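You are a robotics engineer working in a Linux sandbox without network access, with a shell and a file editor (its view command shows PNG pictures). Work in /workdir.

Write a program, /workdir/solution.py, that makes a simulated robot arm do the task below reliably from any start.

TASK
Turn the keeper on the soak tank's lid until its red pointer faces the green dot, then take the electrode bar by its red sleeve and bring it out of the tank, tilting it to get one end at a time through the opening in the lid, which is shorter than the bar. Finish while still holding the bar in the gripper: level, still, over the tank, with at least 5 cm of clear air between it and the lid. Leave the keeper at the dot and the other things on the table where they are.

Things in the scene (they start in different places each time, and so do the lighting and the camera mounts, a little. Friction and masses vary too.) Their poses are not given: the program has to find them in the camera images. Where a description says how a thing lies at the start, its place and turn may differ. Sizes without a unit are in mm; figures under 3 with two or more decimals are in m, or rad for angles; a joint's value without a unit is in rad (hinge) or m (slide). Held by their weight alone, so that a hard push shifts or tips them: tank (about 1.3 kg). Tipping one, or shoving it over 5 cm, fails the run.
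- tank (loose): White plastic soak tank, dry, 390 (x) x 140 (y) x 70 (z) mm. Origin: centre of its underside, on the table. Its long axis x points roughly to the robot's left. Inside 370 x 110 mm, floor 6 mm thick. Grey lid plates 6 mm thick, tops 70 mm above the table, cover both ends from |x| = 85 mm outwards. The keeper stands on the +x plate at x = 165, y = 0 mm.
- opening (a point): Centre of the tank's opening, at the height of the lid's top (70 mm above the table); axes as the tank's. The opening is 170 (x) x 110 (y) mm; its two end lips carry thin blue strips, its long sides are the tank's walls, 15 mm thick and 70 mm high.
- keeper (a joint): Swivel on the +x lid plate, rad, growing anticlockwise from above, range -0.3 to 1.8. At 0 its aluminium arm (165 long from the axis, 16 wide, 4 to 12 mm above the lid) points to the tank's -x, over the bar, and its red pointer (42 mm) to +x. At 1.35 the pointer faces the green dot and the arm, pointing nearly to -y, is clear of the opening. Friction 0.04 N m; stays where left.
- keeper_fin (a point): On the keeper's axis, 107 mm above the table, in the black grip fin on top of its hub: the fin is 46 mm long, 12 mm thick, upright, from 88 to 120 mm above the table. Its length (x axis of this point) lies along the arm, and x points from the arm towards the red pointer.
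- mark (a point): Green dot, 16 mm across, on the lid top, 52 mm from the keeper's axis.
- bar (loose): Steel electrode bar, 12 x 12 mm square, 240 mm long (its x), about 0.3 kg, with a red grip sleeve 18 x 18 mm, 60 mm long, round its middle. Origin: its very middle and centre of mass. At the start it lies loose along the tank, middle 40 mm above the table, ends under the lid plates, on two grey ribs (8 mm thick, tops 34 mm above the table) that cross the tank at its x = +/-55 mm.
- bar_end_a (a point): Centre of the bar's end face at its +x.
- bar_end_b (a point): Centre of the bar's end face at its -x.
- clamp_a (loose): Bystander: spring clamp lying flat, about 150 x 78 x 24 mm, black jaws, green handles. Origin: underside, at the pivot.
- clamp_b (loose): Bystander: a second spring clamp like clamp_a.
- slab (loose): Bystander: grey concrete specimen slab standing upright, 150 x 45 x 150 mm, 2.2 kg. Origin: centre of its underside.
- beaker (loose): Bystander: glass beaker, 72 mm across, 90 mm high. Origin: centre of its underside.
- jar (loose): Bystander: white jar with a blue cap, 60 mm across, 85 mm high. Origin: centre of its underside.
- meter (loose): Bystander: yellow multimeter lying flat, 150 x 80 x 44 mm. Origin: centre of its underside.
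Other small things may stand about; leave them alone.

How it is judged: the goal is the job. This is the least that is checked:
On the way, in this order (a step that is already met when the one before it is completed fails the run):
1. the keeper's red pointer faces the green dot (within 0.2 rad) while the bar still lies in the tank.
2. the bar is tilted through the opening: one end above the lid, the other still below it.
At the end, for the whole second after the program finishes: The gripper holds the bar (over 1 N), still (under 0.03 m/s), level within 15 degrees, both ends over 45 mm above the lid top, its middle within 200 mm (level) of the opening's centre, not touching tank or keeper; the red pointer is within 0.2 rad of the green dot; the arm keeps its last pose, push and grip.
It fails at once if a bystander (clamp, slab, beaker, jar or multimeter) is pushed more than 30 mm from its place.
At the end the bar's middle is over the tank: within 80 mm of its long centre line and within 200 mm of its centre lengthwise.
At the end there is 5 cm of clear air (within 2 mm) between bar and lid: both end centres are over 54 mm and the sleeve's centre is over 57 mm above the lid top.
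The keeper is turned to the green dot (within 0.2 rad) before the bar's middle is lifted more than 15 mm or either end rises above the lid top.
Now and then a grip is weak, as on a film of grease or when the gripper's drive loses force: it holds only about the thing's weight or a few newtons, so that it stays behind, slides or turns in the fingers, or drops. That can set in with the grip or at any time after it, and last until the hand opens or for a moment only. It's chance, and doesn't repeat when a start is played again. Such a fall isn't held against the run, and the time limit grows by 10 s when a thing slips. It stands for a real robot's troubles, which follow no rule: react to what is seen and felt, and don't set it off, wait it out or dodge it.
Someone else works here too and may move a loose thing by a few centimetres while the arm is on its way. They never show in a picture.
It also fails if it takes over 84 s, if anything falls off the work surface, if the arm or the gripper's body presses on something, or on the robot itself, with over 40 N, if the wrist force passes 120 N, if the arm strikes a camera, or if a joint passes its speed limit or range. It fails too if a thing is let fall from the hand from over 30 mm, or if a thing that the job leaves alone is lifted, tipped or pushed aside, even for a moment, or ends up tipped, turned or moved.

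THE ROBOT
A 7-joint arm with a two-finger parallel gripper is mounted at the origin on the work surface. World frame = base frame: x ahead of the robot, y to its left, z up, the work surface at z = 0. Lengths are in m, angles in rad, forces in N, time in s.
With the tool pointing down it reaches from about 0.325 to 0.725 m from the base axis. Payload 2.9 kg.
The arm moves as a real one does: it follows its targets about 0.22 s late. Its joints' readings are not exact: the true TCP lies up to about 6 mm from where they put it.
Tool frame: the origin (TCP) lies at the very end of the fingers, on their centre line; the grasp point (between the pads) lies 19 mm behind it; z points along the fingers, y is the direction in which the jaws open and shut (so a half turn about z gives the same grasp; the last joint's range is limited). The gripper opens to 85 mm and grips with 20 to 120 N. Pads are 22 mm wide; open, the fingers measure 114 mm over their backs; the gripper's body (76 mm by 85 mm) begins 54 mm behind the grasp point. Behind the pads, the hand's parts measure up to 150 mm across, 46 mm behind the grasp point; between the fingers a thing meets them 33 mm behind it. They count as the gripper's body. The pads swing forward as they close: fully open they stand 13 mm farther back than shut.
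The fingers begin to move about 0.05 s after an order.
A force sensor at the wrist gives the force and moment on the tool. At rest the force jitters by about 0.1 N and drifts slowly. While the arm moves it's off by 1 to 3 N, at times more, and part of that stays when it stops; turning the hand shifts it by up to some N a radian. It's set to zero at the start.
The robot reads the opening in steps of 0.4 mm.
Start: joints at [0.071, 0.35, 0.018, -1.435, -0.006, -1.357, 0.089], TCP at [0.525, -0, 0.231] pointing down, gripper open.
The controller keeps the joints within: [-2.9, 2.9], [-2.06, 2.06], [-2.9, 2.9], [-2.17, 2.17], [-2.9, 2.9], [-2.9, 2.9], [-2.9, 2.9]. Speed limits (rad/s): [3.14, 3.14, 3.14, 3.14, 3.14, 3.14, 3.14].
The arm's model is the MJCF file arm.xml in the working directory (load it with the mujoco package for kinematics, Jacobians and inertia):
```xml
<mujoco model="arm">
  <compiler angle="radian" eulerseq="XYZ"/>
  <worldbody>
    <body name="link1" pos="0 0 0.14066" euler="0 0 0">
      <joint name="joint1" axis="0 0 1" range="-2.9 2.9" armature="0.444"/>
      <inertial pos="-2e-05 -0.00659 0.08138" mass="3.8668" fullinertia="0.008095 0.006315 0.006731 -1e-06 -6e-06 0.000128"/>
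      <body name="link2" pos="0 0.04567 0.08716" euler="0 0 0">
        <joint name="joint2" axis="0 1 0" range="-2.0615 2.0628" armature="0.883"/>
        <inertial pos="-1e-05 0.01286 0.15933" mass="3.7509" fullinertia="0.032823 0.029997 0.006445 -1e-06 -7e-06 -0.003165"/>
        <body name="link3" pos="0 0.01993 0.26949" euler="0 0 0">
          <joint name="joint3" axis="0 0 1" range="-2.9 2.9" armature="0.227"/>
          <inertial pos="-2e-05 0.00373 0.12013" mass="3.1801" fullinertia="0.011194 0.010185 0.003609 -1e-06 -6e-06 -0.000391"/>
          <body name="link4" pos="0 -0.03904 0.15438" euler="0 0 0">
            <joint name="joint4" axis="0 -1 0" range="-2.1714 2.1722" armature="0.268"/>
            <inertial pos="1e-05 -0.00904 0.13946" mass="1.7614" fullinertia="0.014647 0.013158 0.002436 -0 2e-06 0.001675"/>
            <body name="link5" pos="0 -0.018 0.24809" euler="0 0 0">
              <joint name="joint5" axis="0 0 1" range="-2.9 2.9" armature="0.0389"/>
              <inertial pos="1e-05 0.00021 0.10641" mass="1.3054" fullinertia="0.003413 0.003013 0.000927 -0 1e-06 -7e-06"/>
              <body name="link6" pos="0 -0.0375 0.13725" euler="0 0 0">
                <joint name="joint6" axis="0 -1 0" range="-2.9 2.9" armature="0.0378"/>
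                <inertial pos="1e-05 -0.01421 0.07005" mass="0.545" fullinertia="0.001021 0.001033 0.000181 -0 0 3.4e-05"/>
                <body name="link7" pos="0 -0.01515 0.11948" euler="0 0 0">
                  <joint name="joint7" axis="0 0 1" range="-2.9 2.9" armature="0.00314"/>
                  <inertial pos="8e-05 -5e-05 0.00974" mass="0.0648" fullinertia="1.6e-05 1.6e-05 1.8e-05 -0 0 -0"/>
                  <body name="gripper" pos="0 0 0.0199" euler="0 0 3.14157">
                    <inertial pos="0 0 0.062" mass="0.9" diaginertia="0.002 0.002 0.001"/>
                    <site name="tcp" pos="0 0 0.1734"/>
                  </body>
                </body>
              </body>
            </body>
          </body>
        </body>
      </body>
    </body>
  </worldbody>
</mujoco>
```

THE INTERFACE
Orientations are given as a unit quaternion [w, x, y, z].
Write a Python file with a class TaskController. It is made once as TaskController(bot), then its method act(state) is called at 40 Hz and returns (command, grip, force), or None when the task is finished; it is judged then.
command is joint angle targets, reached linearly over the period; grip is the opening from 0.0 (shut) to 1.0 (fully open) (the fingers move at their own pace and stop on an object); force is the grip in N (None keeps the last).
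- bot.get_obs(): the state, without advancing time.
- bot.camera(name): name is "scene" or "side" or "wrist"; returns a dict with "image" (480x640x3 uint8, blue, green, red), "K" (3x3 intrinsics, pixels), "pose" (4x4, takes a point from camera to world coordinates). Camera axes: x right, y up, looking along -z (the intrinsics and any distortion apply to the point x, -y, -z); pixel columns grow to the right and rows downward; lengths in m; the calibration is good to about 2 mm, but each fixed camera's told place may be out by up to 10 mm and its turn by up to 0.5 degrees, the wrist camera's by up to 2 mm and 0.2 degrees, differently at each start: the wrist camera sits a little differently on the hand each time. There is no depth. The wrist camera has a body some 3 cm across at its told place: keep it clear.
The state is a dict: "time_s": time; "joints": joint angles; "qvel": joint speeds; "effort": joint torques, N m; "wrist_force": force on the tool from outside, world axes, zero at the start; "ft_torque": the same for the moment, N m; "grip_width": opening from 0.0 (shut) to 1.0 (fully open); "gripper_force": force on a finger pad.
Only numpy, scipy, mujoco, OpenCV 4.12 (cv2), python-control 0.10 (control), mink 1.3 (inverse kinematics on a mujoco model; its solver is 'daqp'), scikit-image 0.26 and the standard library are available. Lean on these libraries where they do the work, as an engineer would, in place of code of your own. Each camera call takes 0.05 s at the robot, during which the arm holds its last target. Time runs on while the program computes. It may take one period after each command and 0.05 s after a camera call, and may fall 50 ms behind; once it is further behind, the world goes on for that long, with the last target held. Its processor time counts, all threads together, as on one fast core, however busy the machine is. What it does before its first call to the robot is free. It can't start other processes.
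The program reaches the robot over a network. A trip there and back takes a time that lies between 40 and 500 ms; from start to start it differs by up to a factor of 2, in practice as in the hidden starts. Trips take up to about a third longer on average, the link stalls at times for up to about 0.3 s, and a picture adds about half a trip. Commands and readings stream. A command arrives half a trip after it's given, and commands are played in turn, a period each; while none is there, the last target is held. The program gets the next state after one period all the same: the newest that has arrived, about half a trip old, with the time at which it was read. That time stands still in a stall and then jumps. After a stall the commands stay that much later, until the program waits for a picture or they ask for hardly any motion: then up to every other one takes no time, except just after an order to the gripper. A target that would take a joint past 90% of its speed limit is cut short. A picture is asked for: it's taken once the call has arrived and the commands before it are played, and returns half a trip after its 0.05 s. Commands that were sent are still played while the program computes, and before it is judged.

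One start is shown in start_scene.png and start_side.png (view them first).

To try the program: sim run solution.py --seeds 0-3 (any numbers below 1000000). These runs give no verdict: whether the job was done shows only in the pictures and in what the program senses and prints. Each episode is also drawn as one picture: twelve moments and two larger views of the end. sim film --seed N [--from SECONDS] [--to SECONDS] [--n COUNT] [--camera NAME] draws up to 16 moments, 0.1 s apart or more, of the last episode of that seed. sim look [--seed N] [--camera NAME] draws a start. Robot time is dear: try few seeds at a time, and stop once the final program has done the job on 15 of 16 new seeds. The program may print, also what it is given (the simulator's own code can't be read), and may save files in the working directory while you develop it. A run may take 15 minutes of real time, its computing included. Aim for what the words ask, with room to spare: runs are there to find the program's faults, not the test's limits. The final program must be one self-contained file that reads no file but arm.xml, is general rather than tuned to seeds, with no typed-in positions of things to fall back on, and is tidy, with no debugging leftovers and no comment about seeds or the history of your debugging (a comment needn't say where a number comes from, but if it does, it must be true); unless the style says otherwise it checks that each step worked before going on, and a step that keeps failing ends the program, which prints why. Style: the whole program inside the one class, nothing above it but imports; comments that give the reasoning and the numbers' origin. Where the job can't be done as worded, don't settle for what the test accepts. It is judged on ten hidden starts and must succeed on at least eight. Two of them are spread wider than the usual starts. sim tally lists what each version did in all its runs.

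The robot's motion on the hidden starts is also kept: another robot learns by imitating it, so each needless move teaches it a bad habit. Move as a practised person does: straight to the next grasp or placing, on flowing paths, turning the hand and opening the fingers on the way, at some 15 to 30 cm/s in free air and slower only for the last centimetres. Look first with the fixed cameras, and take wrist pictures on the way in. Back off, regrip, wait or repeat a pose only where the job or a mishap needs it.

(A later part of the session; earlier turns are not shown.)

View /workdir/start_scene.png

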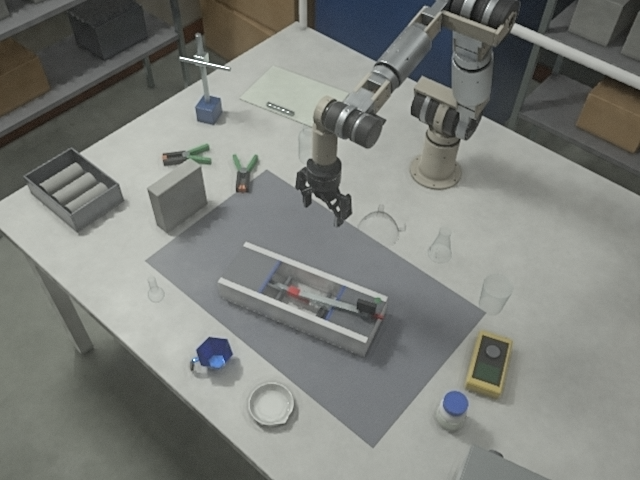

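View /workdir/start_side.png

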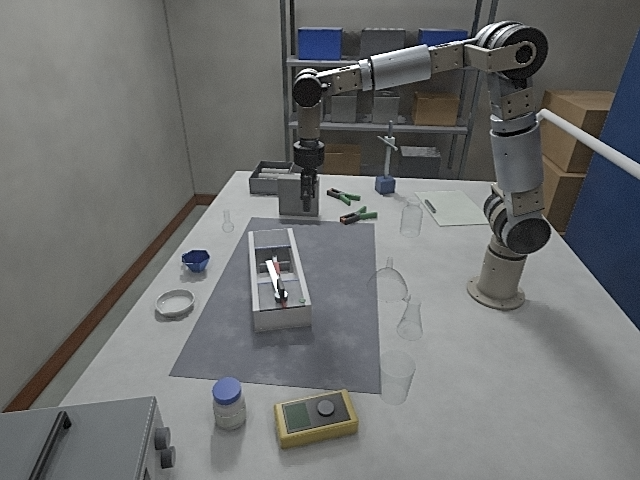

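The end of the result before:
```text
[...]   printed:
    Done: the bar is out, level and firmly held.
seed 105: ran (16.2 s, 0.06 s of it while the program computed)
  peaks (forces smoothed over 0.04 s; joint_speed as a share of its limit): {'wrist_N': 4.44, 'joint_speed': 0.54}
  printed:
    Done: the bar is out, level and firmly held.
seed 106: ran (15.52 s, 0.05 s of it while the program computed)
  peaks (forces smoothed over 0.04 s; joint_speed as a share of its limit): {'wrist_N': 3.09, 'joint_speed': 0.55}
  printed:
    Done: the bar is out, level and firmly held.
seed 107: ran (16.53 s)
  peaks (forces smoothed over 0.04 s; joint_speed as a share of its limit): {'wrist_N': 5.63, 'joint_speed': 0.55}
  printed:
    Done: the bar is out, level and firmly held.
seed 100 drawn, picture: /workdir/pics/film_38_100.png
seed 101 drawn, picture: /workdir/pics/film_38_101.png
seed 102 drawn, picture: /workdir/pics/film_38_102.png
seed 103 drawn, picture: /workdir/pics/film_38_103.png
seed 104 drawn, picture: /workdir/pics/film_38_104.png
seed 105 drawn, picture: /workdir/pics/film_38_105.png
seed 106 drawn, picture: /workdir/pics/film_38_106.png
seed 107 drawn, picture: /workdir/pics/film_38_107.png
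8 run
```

```bash
cd /workdir; sim run solution.py --seeds 108-115 | grep -v -e printed; cat > dev/ends.py <<'E'
import cv2,glob,numpy as np,sys
for name,seeds in(('e1',range(100,108)),('e2',range(108,116))):
    ims=[cv2.putText(cv2.resize(cv2.imread(sorted(glob.glob('pics/film_*_%d.png'%s))[-1])[675:],(960,360)),str(s),(10,50),0,1,(0,255,255),2) for s in seeds]
    cv2.imwrite('pics/%s.png'%name,np.vstack([np.hstack(ims[i:i+2]) for i in range(0,8,2)]))
E
python dev/ends.py
```

View /workdir/pics/e1.png

View /workdir/pics/e2.png

```text
seed 108: ran (16.88 s, 0.05 s of it while the program computed)
  peaks (forces smoothed over 0.04 s; joint_speed as a share of its limit): {'wrist_N': 10.77, 'joint_speed': 0.58}
    Done: the bar is out, level and firmly held.
seed 109: ran (16.6 s)
  peaks (forces smoothed over 0.04 s; joint_speed as a share of its limit): {'wrist_N': 4.4, 'joint_speed': 0.58}
    Done: the bar is out, level and firmly held.
seed 110: ran (15.87 s)
  peaks (forces smoothed over 0.04 s; joint_speed as a share of its limit): {'wrist_N': 4.81, 'joint_speed': 0.51}
    Done: the bar is out, level and firmly held.
seed 111: ran (16.99 s, 0.06 s of it while the program computed)
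  peaks (forces smoothed over 0.04 s; joint_speed as a share of its limit): {'wrist_N': 3.03, 'joint_speed': 0.57}
    Done: the bar is out, level and firmly held.
seed 112: ran (17.23 s, 0.1 s of it while the program computed)
  peaks (forces smoothed over 0.04 s; joint_speed as a share of its limit): {'wrist_N': 9.2, 'joint_speed': 0.5}
    Done: the bar is out, level and firmly held.
seed 113: ran (16.21 s, 0.1 s of it while the program computed)
  peaks (forces smoothed over 0.04 s; joint_speed as a share of its limit): {'wrist_N': 4.41, 'joint_speed': 0.59}
    Done: the bar is out, level and firmly held.
seed 114: ran (15.97 s, 0.07 s of it while the program computed)
  peaks (forces smoothed over 0.04 s; joint_speed as a share of its limit): {'wrist_N': 3.18, 'joint_speed': 0.55}
    Done: the bar is out, level and firmly held.
seed 115: ran (18.07 s, 0.05 s of it while the program computed)
  peaks (forces smoothed over 0.04 s; joint_speed as a share of its limit): {'wrist_N': 3.92, 'joint_speed': 0.53}
    Done: the bar is out, level and firmly held.
seed 108 drawn, picture: /workdir/pics/film_46_108.png
seed 109 drawn, picture: /workdir/pics/film_46_109.png
seed 110 drawn, picture: /workdir/pics/film_46_110.png
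seed 111 drawn, picture: /workdir/pics/film_46_111.png
seed 112 drawn, picture: /workdir/pics/film_46_112.png
seed 113 drawn, picture: /workdir/pics/film_46_113.png
seed 114 drawn, picture: /workdir/pics/film_46_114.png
seed 115 drawn, picture: /workdir/pics/film_46_115.png
8 run
```

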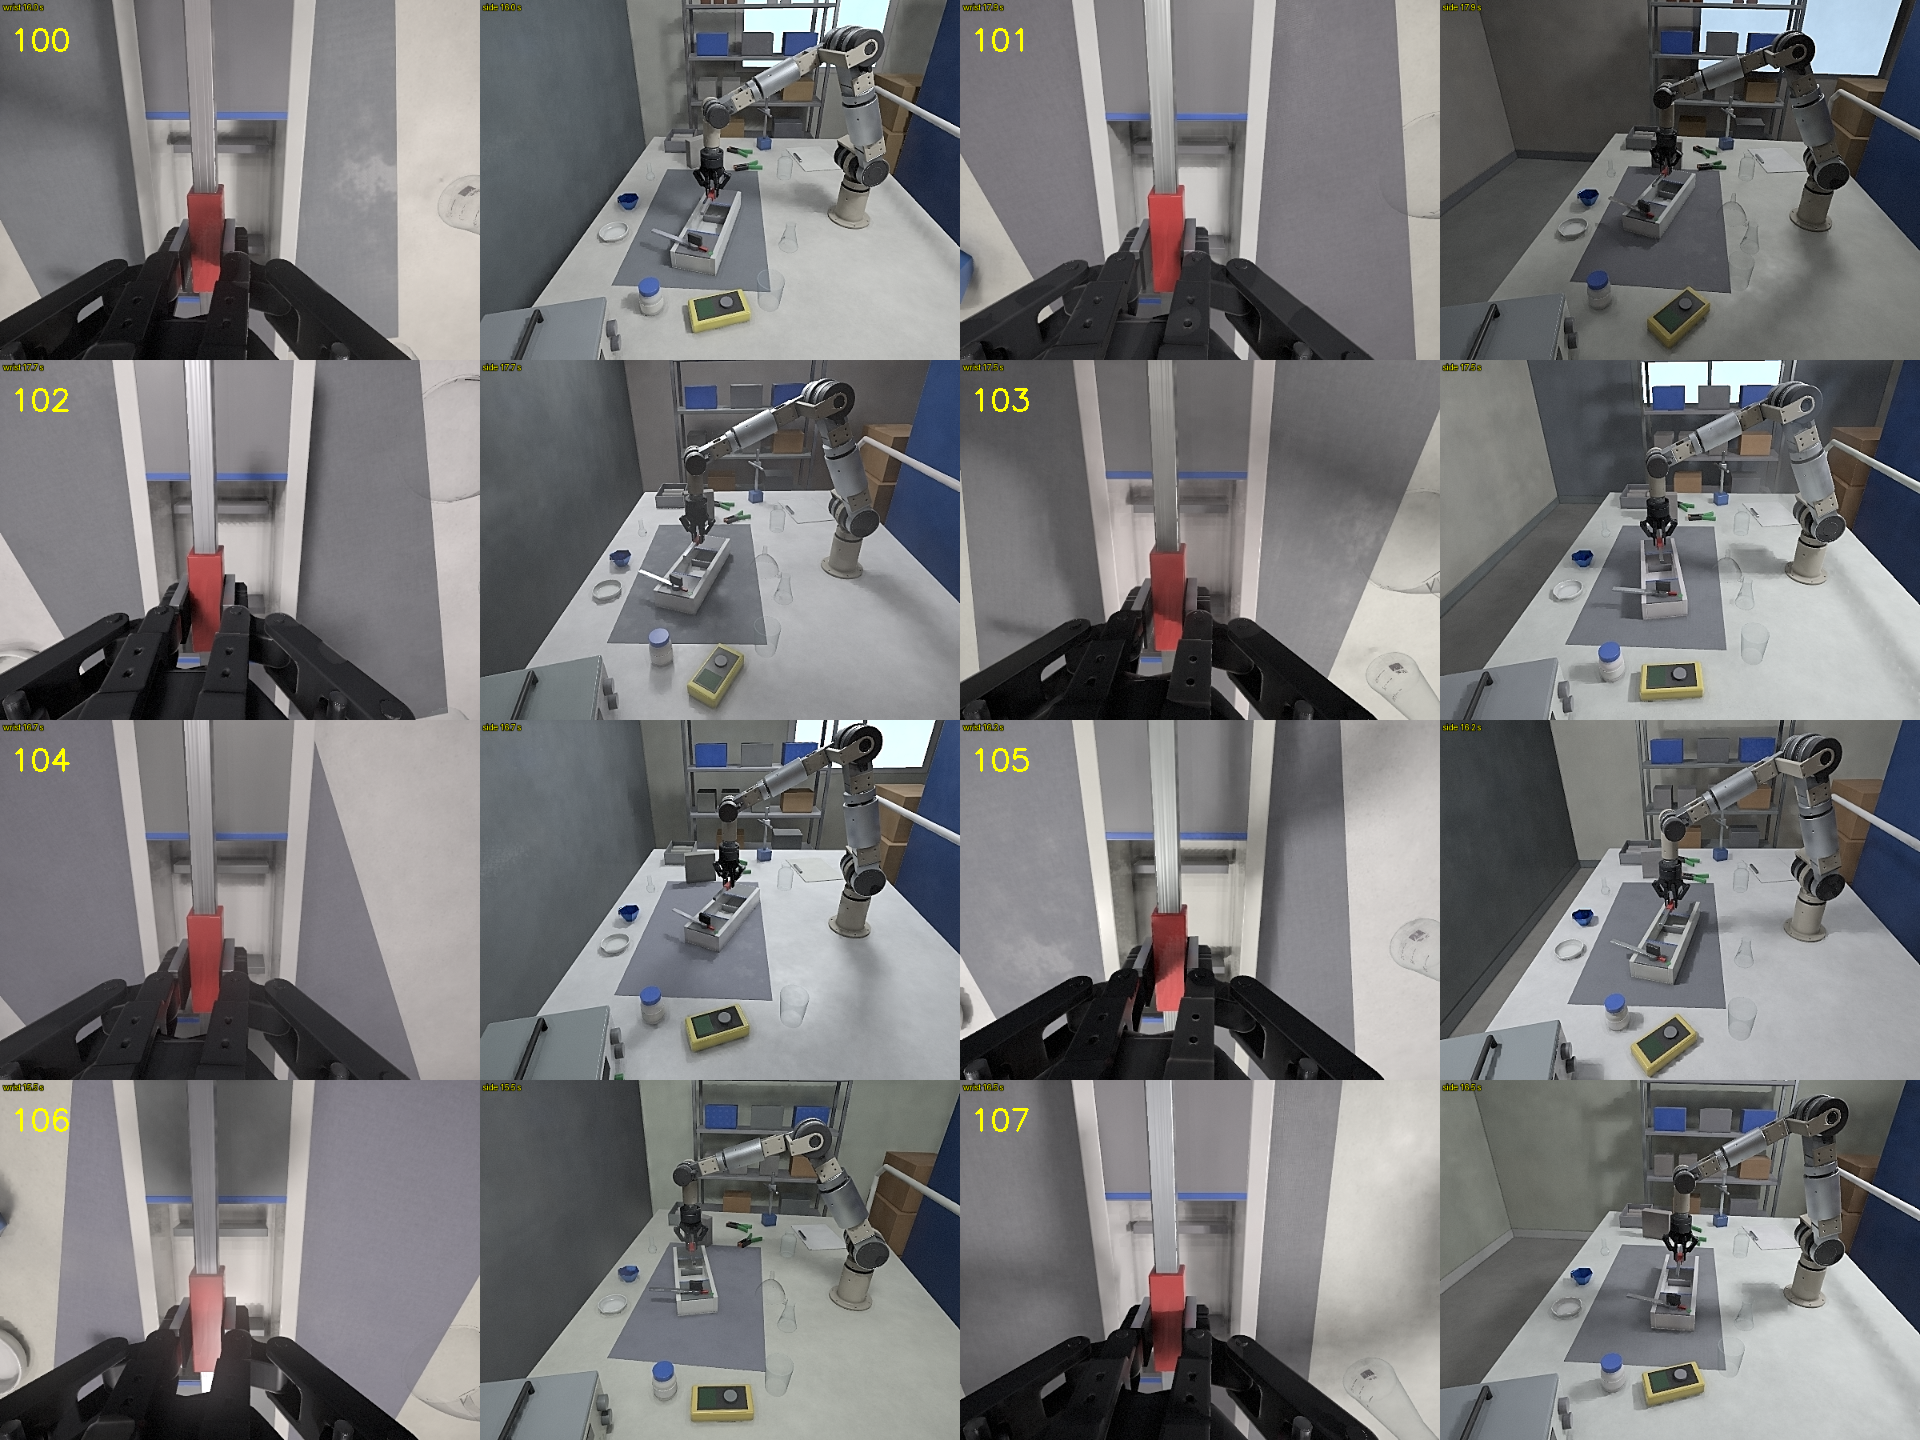

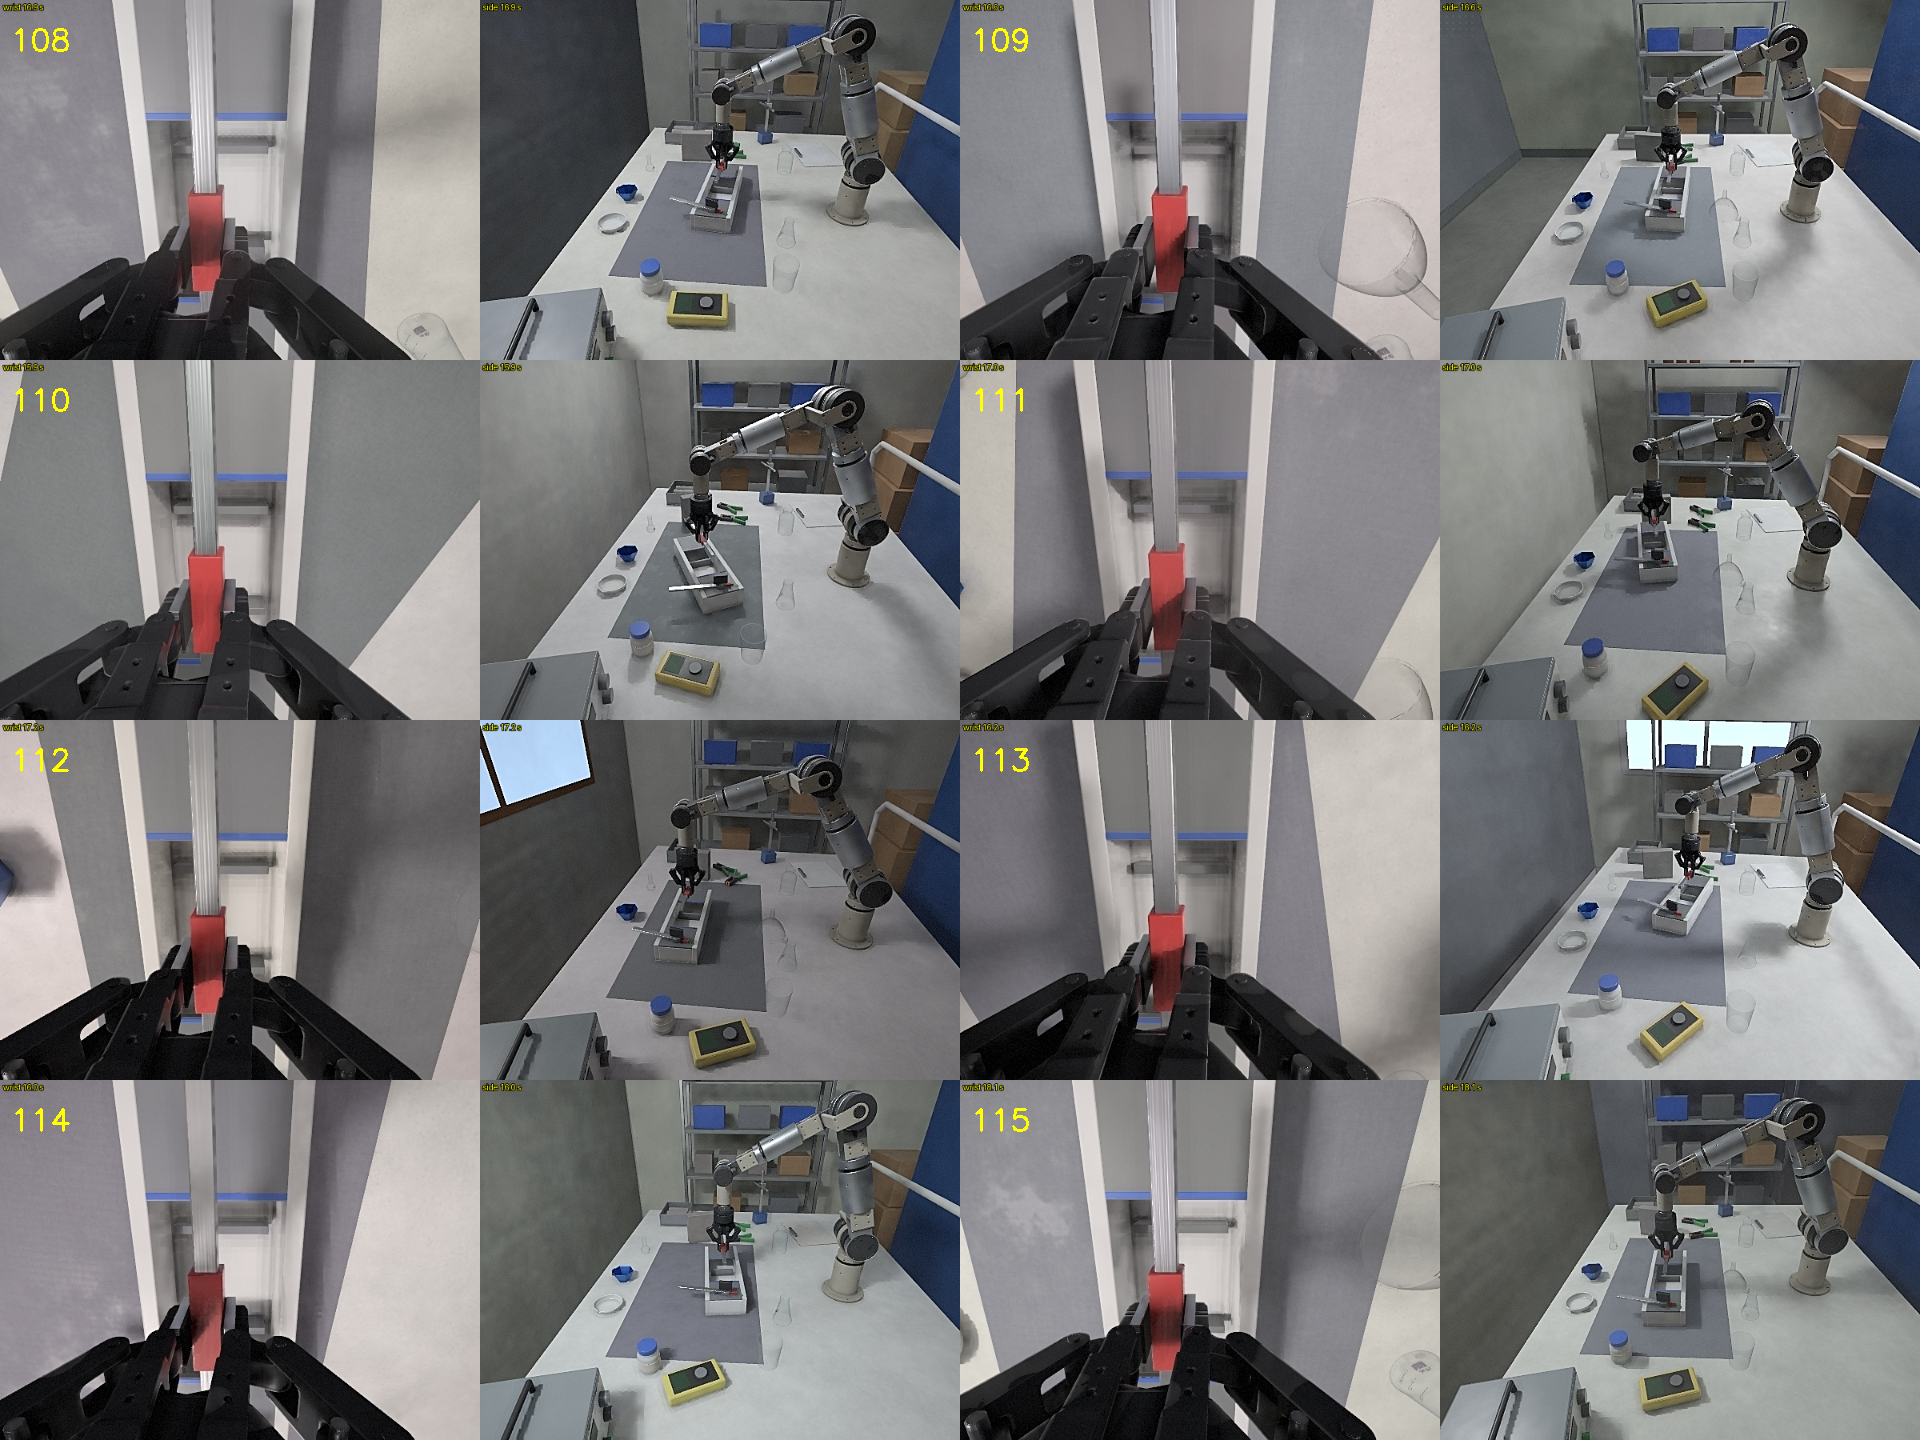

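```bash
cd /workdir; grep -n -i -E 'DEV|seed|debug|open\(' solution.py; grep -n 'print(' solution.py; sed -n '/def _let_go/,/def _width/p' solution.py; sim tally solution.py | tail -8
```

```text
91:            print("Giving up:", why)
106:                print("Done: the bar is out, level and firmly held.")
128:            print("The tank is not where it was; searching for it again.")
161:            print("The keeper is not at the dot yet; gripping it again.")
193:            print("The fingers met something on the way to the sleeve.")
229:            print("The bar is not in the hand.")
231:            print("The grip is weak or the bar has slipped; setting it down for a new grip.")
    def _let_go(self):
        """Sets the bar down if it is still in the fingers, then opens them."""
        if self.opening == 0 and self._width() > self.EMPTY:
            way = [self._hand_for(bar) for bar in self._way_down(self._bar_in_hand())]
            speeds = np.linspace(0.15, 0.05, len(way) + 1)
            yield from self._move(way, speeds, self.BUMP, lambda: self._width() < self.EMPTY)
            yield from self._hold(self.LAG)
        self.opening = max(self.opening, 0.036)
        yield from self._hold(0.2)

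    def _find_bar_again(self):
        """Finds a bar that may lie at any height and slope, from an oblique and an overhead wrist picture."""
        for _ in range(3):
            # The fingertips leave the tank straight up; at 150 mm they also pass over the keeper's fin.
            x, y, z, yaw, _ = self._local(self.pose)
            oblique = yield from self._approach([[x, y, max(z, 0.15), yaw, 0], [0.02, 0.09, 0.16, 0, 0]])
            bar = self._guess_bar(oblique, 0.055, 0.2)
            if bar is None:
                # It may have fallen off the tank, out of the wrist camera's sight.
                bar = self._guess_bar(self._picture("scene"), 0.01, 0.4)
                if bar is None:
                    continue
                yield from self._move([self._compose(np.r_[bar[:2], 0.17, bar[3], 0], [0, 0.07, 0, 0, 0])], self.FAST)
                oblique = yield from self._look(0.1)
            bar, _ = self._fit_sleeve([oblique], bar, [0.05, 0.05, 0.01, 1, 0.1])
            self.opening = self.NARROW
            yield from self._move([self._compose(np.r_[bar[:2], 0.135, bar[3], 0], [0, -0.015, 0, 0, 0])], self.FAST)
            views = [oblique, (yield from self._look(0.1))]
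            bar, miss = self._fit_sleeve(views, bar, [0.05, 0.05, 0.05, 1, 1])
            # The short sleeve shows the slope only to about 0.1 rad. The bar's supports tell it better, so
            # a known resting pose is preferred if it fits the pictures nearly as well.
            resting = min((self._fit_at_rest(views, bar, rest) for rest in self._rests(bar)), key=lambda fit: fit[1])
            if resting[1] < miss + 1:
                bar, miss = resting
            if miss < 2.5:
                return bar
        raise RuntimeError("the bar's sleeve cannot be found")

    # ------------------------------------------------------------------ planning

    def _plan_grasp(self, bar):
        """Returns the hand's pose and opening for the grasp nearest the sleeve's middle that has room."""
        local = self._local(bar)
        # The pads are 22 mm wide; at 11 mm below the bar's axis they cover the sleeve's whole height.
        tips = np.array([[x, y, z] for x in np.linspace(-0.011, 0.011, 5) for y in (-0.03, 0.03) for z in (0, 0.02)])
        best, best_cost = None, np.inf
        for along in np.linspace(-0.02, 0.02, 11):
            for depth in (0.011, 0.008, 0.005):
                offset = np.array([along, 0, -depth, 0, 0])
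                points = self._place(self._compose(local, offset), tips)[:, None]
                gaps = np.maximum(self.SOLIDS[:, 0] - points, points - self.SOLIDS[:, 1]).max(-1)
                cost = abs(along) - 2 * depth + 20 * max(0, 0.004 - gaps.min())
                if cost < best_cost:
                    best, best_cost = offset, cost
        # Near a wall the fingers open less: 23 mm is kept for a finger's thickness and a gap.
        room = self.WALL - abs(local[1]) - 0.023 if abs(local[1]) < self.WALL else np.inf
        return self._compose(bar, best), float(np.clip(2 * room, 0.028, self.NARROW))

    def _bar_stage(self, bar):
        """Whether a local bar pose is "inside" the tank, "threaded" over the -x lip, or "free"."""
        ends = self._place(bar, np.array([[-self.BAR_HALF, 0, 0], [self.BAR_HALF, 0, 0]]))
        # A tilted bar that has slipped hangs lower than thought, so its low end must be 20 mm clear.
        clear = self.LID + (0.02 if bar[4] > 0.15 else 0)
        if ends[:, 2].min() > clear or abs(bar[1]) > 0.07 or abs(bar[0]) > 0.195:
            return "free"
        return "threaded" if ends[0, 2] > self.LID and ends[0, 0] < -self.LIP else "inside"

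    def _way_out(self, bar):
        """The part of WAY_OUT that is still ahead of a local bar pose, as local poses and speeds."""
        way, stage = self.WAY_OUT, self._bar_stage(bar)
        if stage == "inside":
            way = way[0 if bar[0] < 0.02 else 1 if bar[4] < 0.1 else 2:]
        elif stage == "threaded":
            way = np.vstack([way[3:5][way[3:5, 0] < bar[0]], way[5:]])
        else:
            way = way[-1:]
        poses, speeds = [[x, 0, z, 0, pitch] for x, z, pitch, _ in way], list(way[:, 3])
        if stage == "free":
            poses, speeds = [[*bar[:2], max(bar[2], way[0, 1]), bar[3], 0]] * 2 + poses, speeds * 3
        return poses, speeds[:1] + speeds

    def _way_down(self, bar):
        """Local poses that lead to the nearest place where the bar rests by itself.

        They end 4 mm above it, since a bar that has slipped hangs lower in the fingers than it was gripped.
        """
        x, y, z, yaw, _ = bar
        stage, spare = self._bar_stage(bar), 0.004
        if stage == "inside":
            z, middle = min(z, 0.05), min(x, 0.015)
            return [[x, y, z, yaw, 0], [middle, 0, z, 0, 0], [middle, 0, self.BAR_ON_RIBS + spare, 0, 0]]
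        if stage == "threaded":
            x = np.clip(x, -0.04, 0.02)
            return [[x, 0, self._leaning_height(x) + spare, 0, self.LEAN]]
        if z < 0.025:
            return [[x, y, 0.009 + spare, yaw, 0]]
        over_wall = [[x, y, 0.15, yaw, 0], [0, 0, 0.15, 0, 0]] if abs(y) > 0.03 else []
        return over_wall + [[0, 0, max(z - 0.02, self.BAR_ON_LID + 0.01), 0, 0], [0, 0, self.BAR_ON_LID + spare, 0, 0]]

    def _leaning_height(self, x):
        """Height of the middle of a bar that leans from the -x lip to the far rib."""
        return self.BAR_ON_LID - (x + self.LIP) * np.tan(self.LEAN)

    def _rests(self, bar):
        """Local heights and pitches at which a bar in this place can lie: on the ribs, leaning, on the lid,
        on the table."""
        x = self._local(bar)[0]
        # Past 21 mm the sleeve, 3 mm thicker on each side than the bar, rides on one of the ribs.
        on_ribs = (self.BAR_ON_RIBS, 0) if abs(x) < 0.022 else (self.BAR_ON_RIBS + 0.0025, -np.sign(x) * 3 / 110)
        return np.array([on_ribs, (self._leaning_height(x), self.LEAN), (self.BAR_ON_LID, 0), (0.009, 0)])

    def _bar_in_hand(self):
        """The local pose in which the commanded hand pose puts the held bar."""
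        return self._local(self._compose(self.pose, self.held))

    def _hand_for(self, bar):
        """The hand's pose that puts the held bar at a local pose."""
        return self._compose(self._world(bar), self._relative(self.held, np.zeros(5)))

    # ------------------------------------------------------------------ touch

    def _width(self):
version 6, dev/inj_C.py: 1 runs, on seeds 11; peak wrist force 47 N, highest fall 3 mm, largest shift of a thing to be left alone 0 mm
version 7, dev/inj_D.py: 1 runs, on seeds 12; peak wrist force 6 N, highest fall 7 mm, largest shift of a thing to be left alone 0 mm
version 8, dev/run.py: 8 runs, on seeds 20-27; peak wrist force 8 N, highest fall 1 mm, largest shift of a thing to be left alone 0 mm
version 9, dev/inj_E.py: 1 runs, on seeds 13; peak wrist force 4 N, highest fall 35 mm, largest shift of a thing to be left alone 0 mm
version 10, dev/inj_B.py: 1 runs, on seeds 14; peak wrist force 6 N, highest fall 3 mm, largest shift of a thing to be left alone 0 mm
version 11, dev/inj_K.py: 1 runs, on seeds 15; peak wrist force 9 N, highest fall 0 mm, largest shift of a thing to be left alone 0 mm
version 12, dev/inj_M.py: 1 runs, on seeds 16; peak wrist force 6 N, highest fall 0 mm, largest shift of a thing to be left alone 0 mm
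version 13, solution.py as it stands: 16 runs, on seeds 100-115; peak wrist force 11 N, highest fall 0 mm, largest shift of a thing to be left alone 0 mm
```

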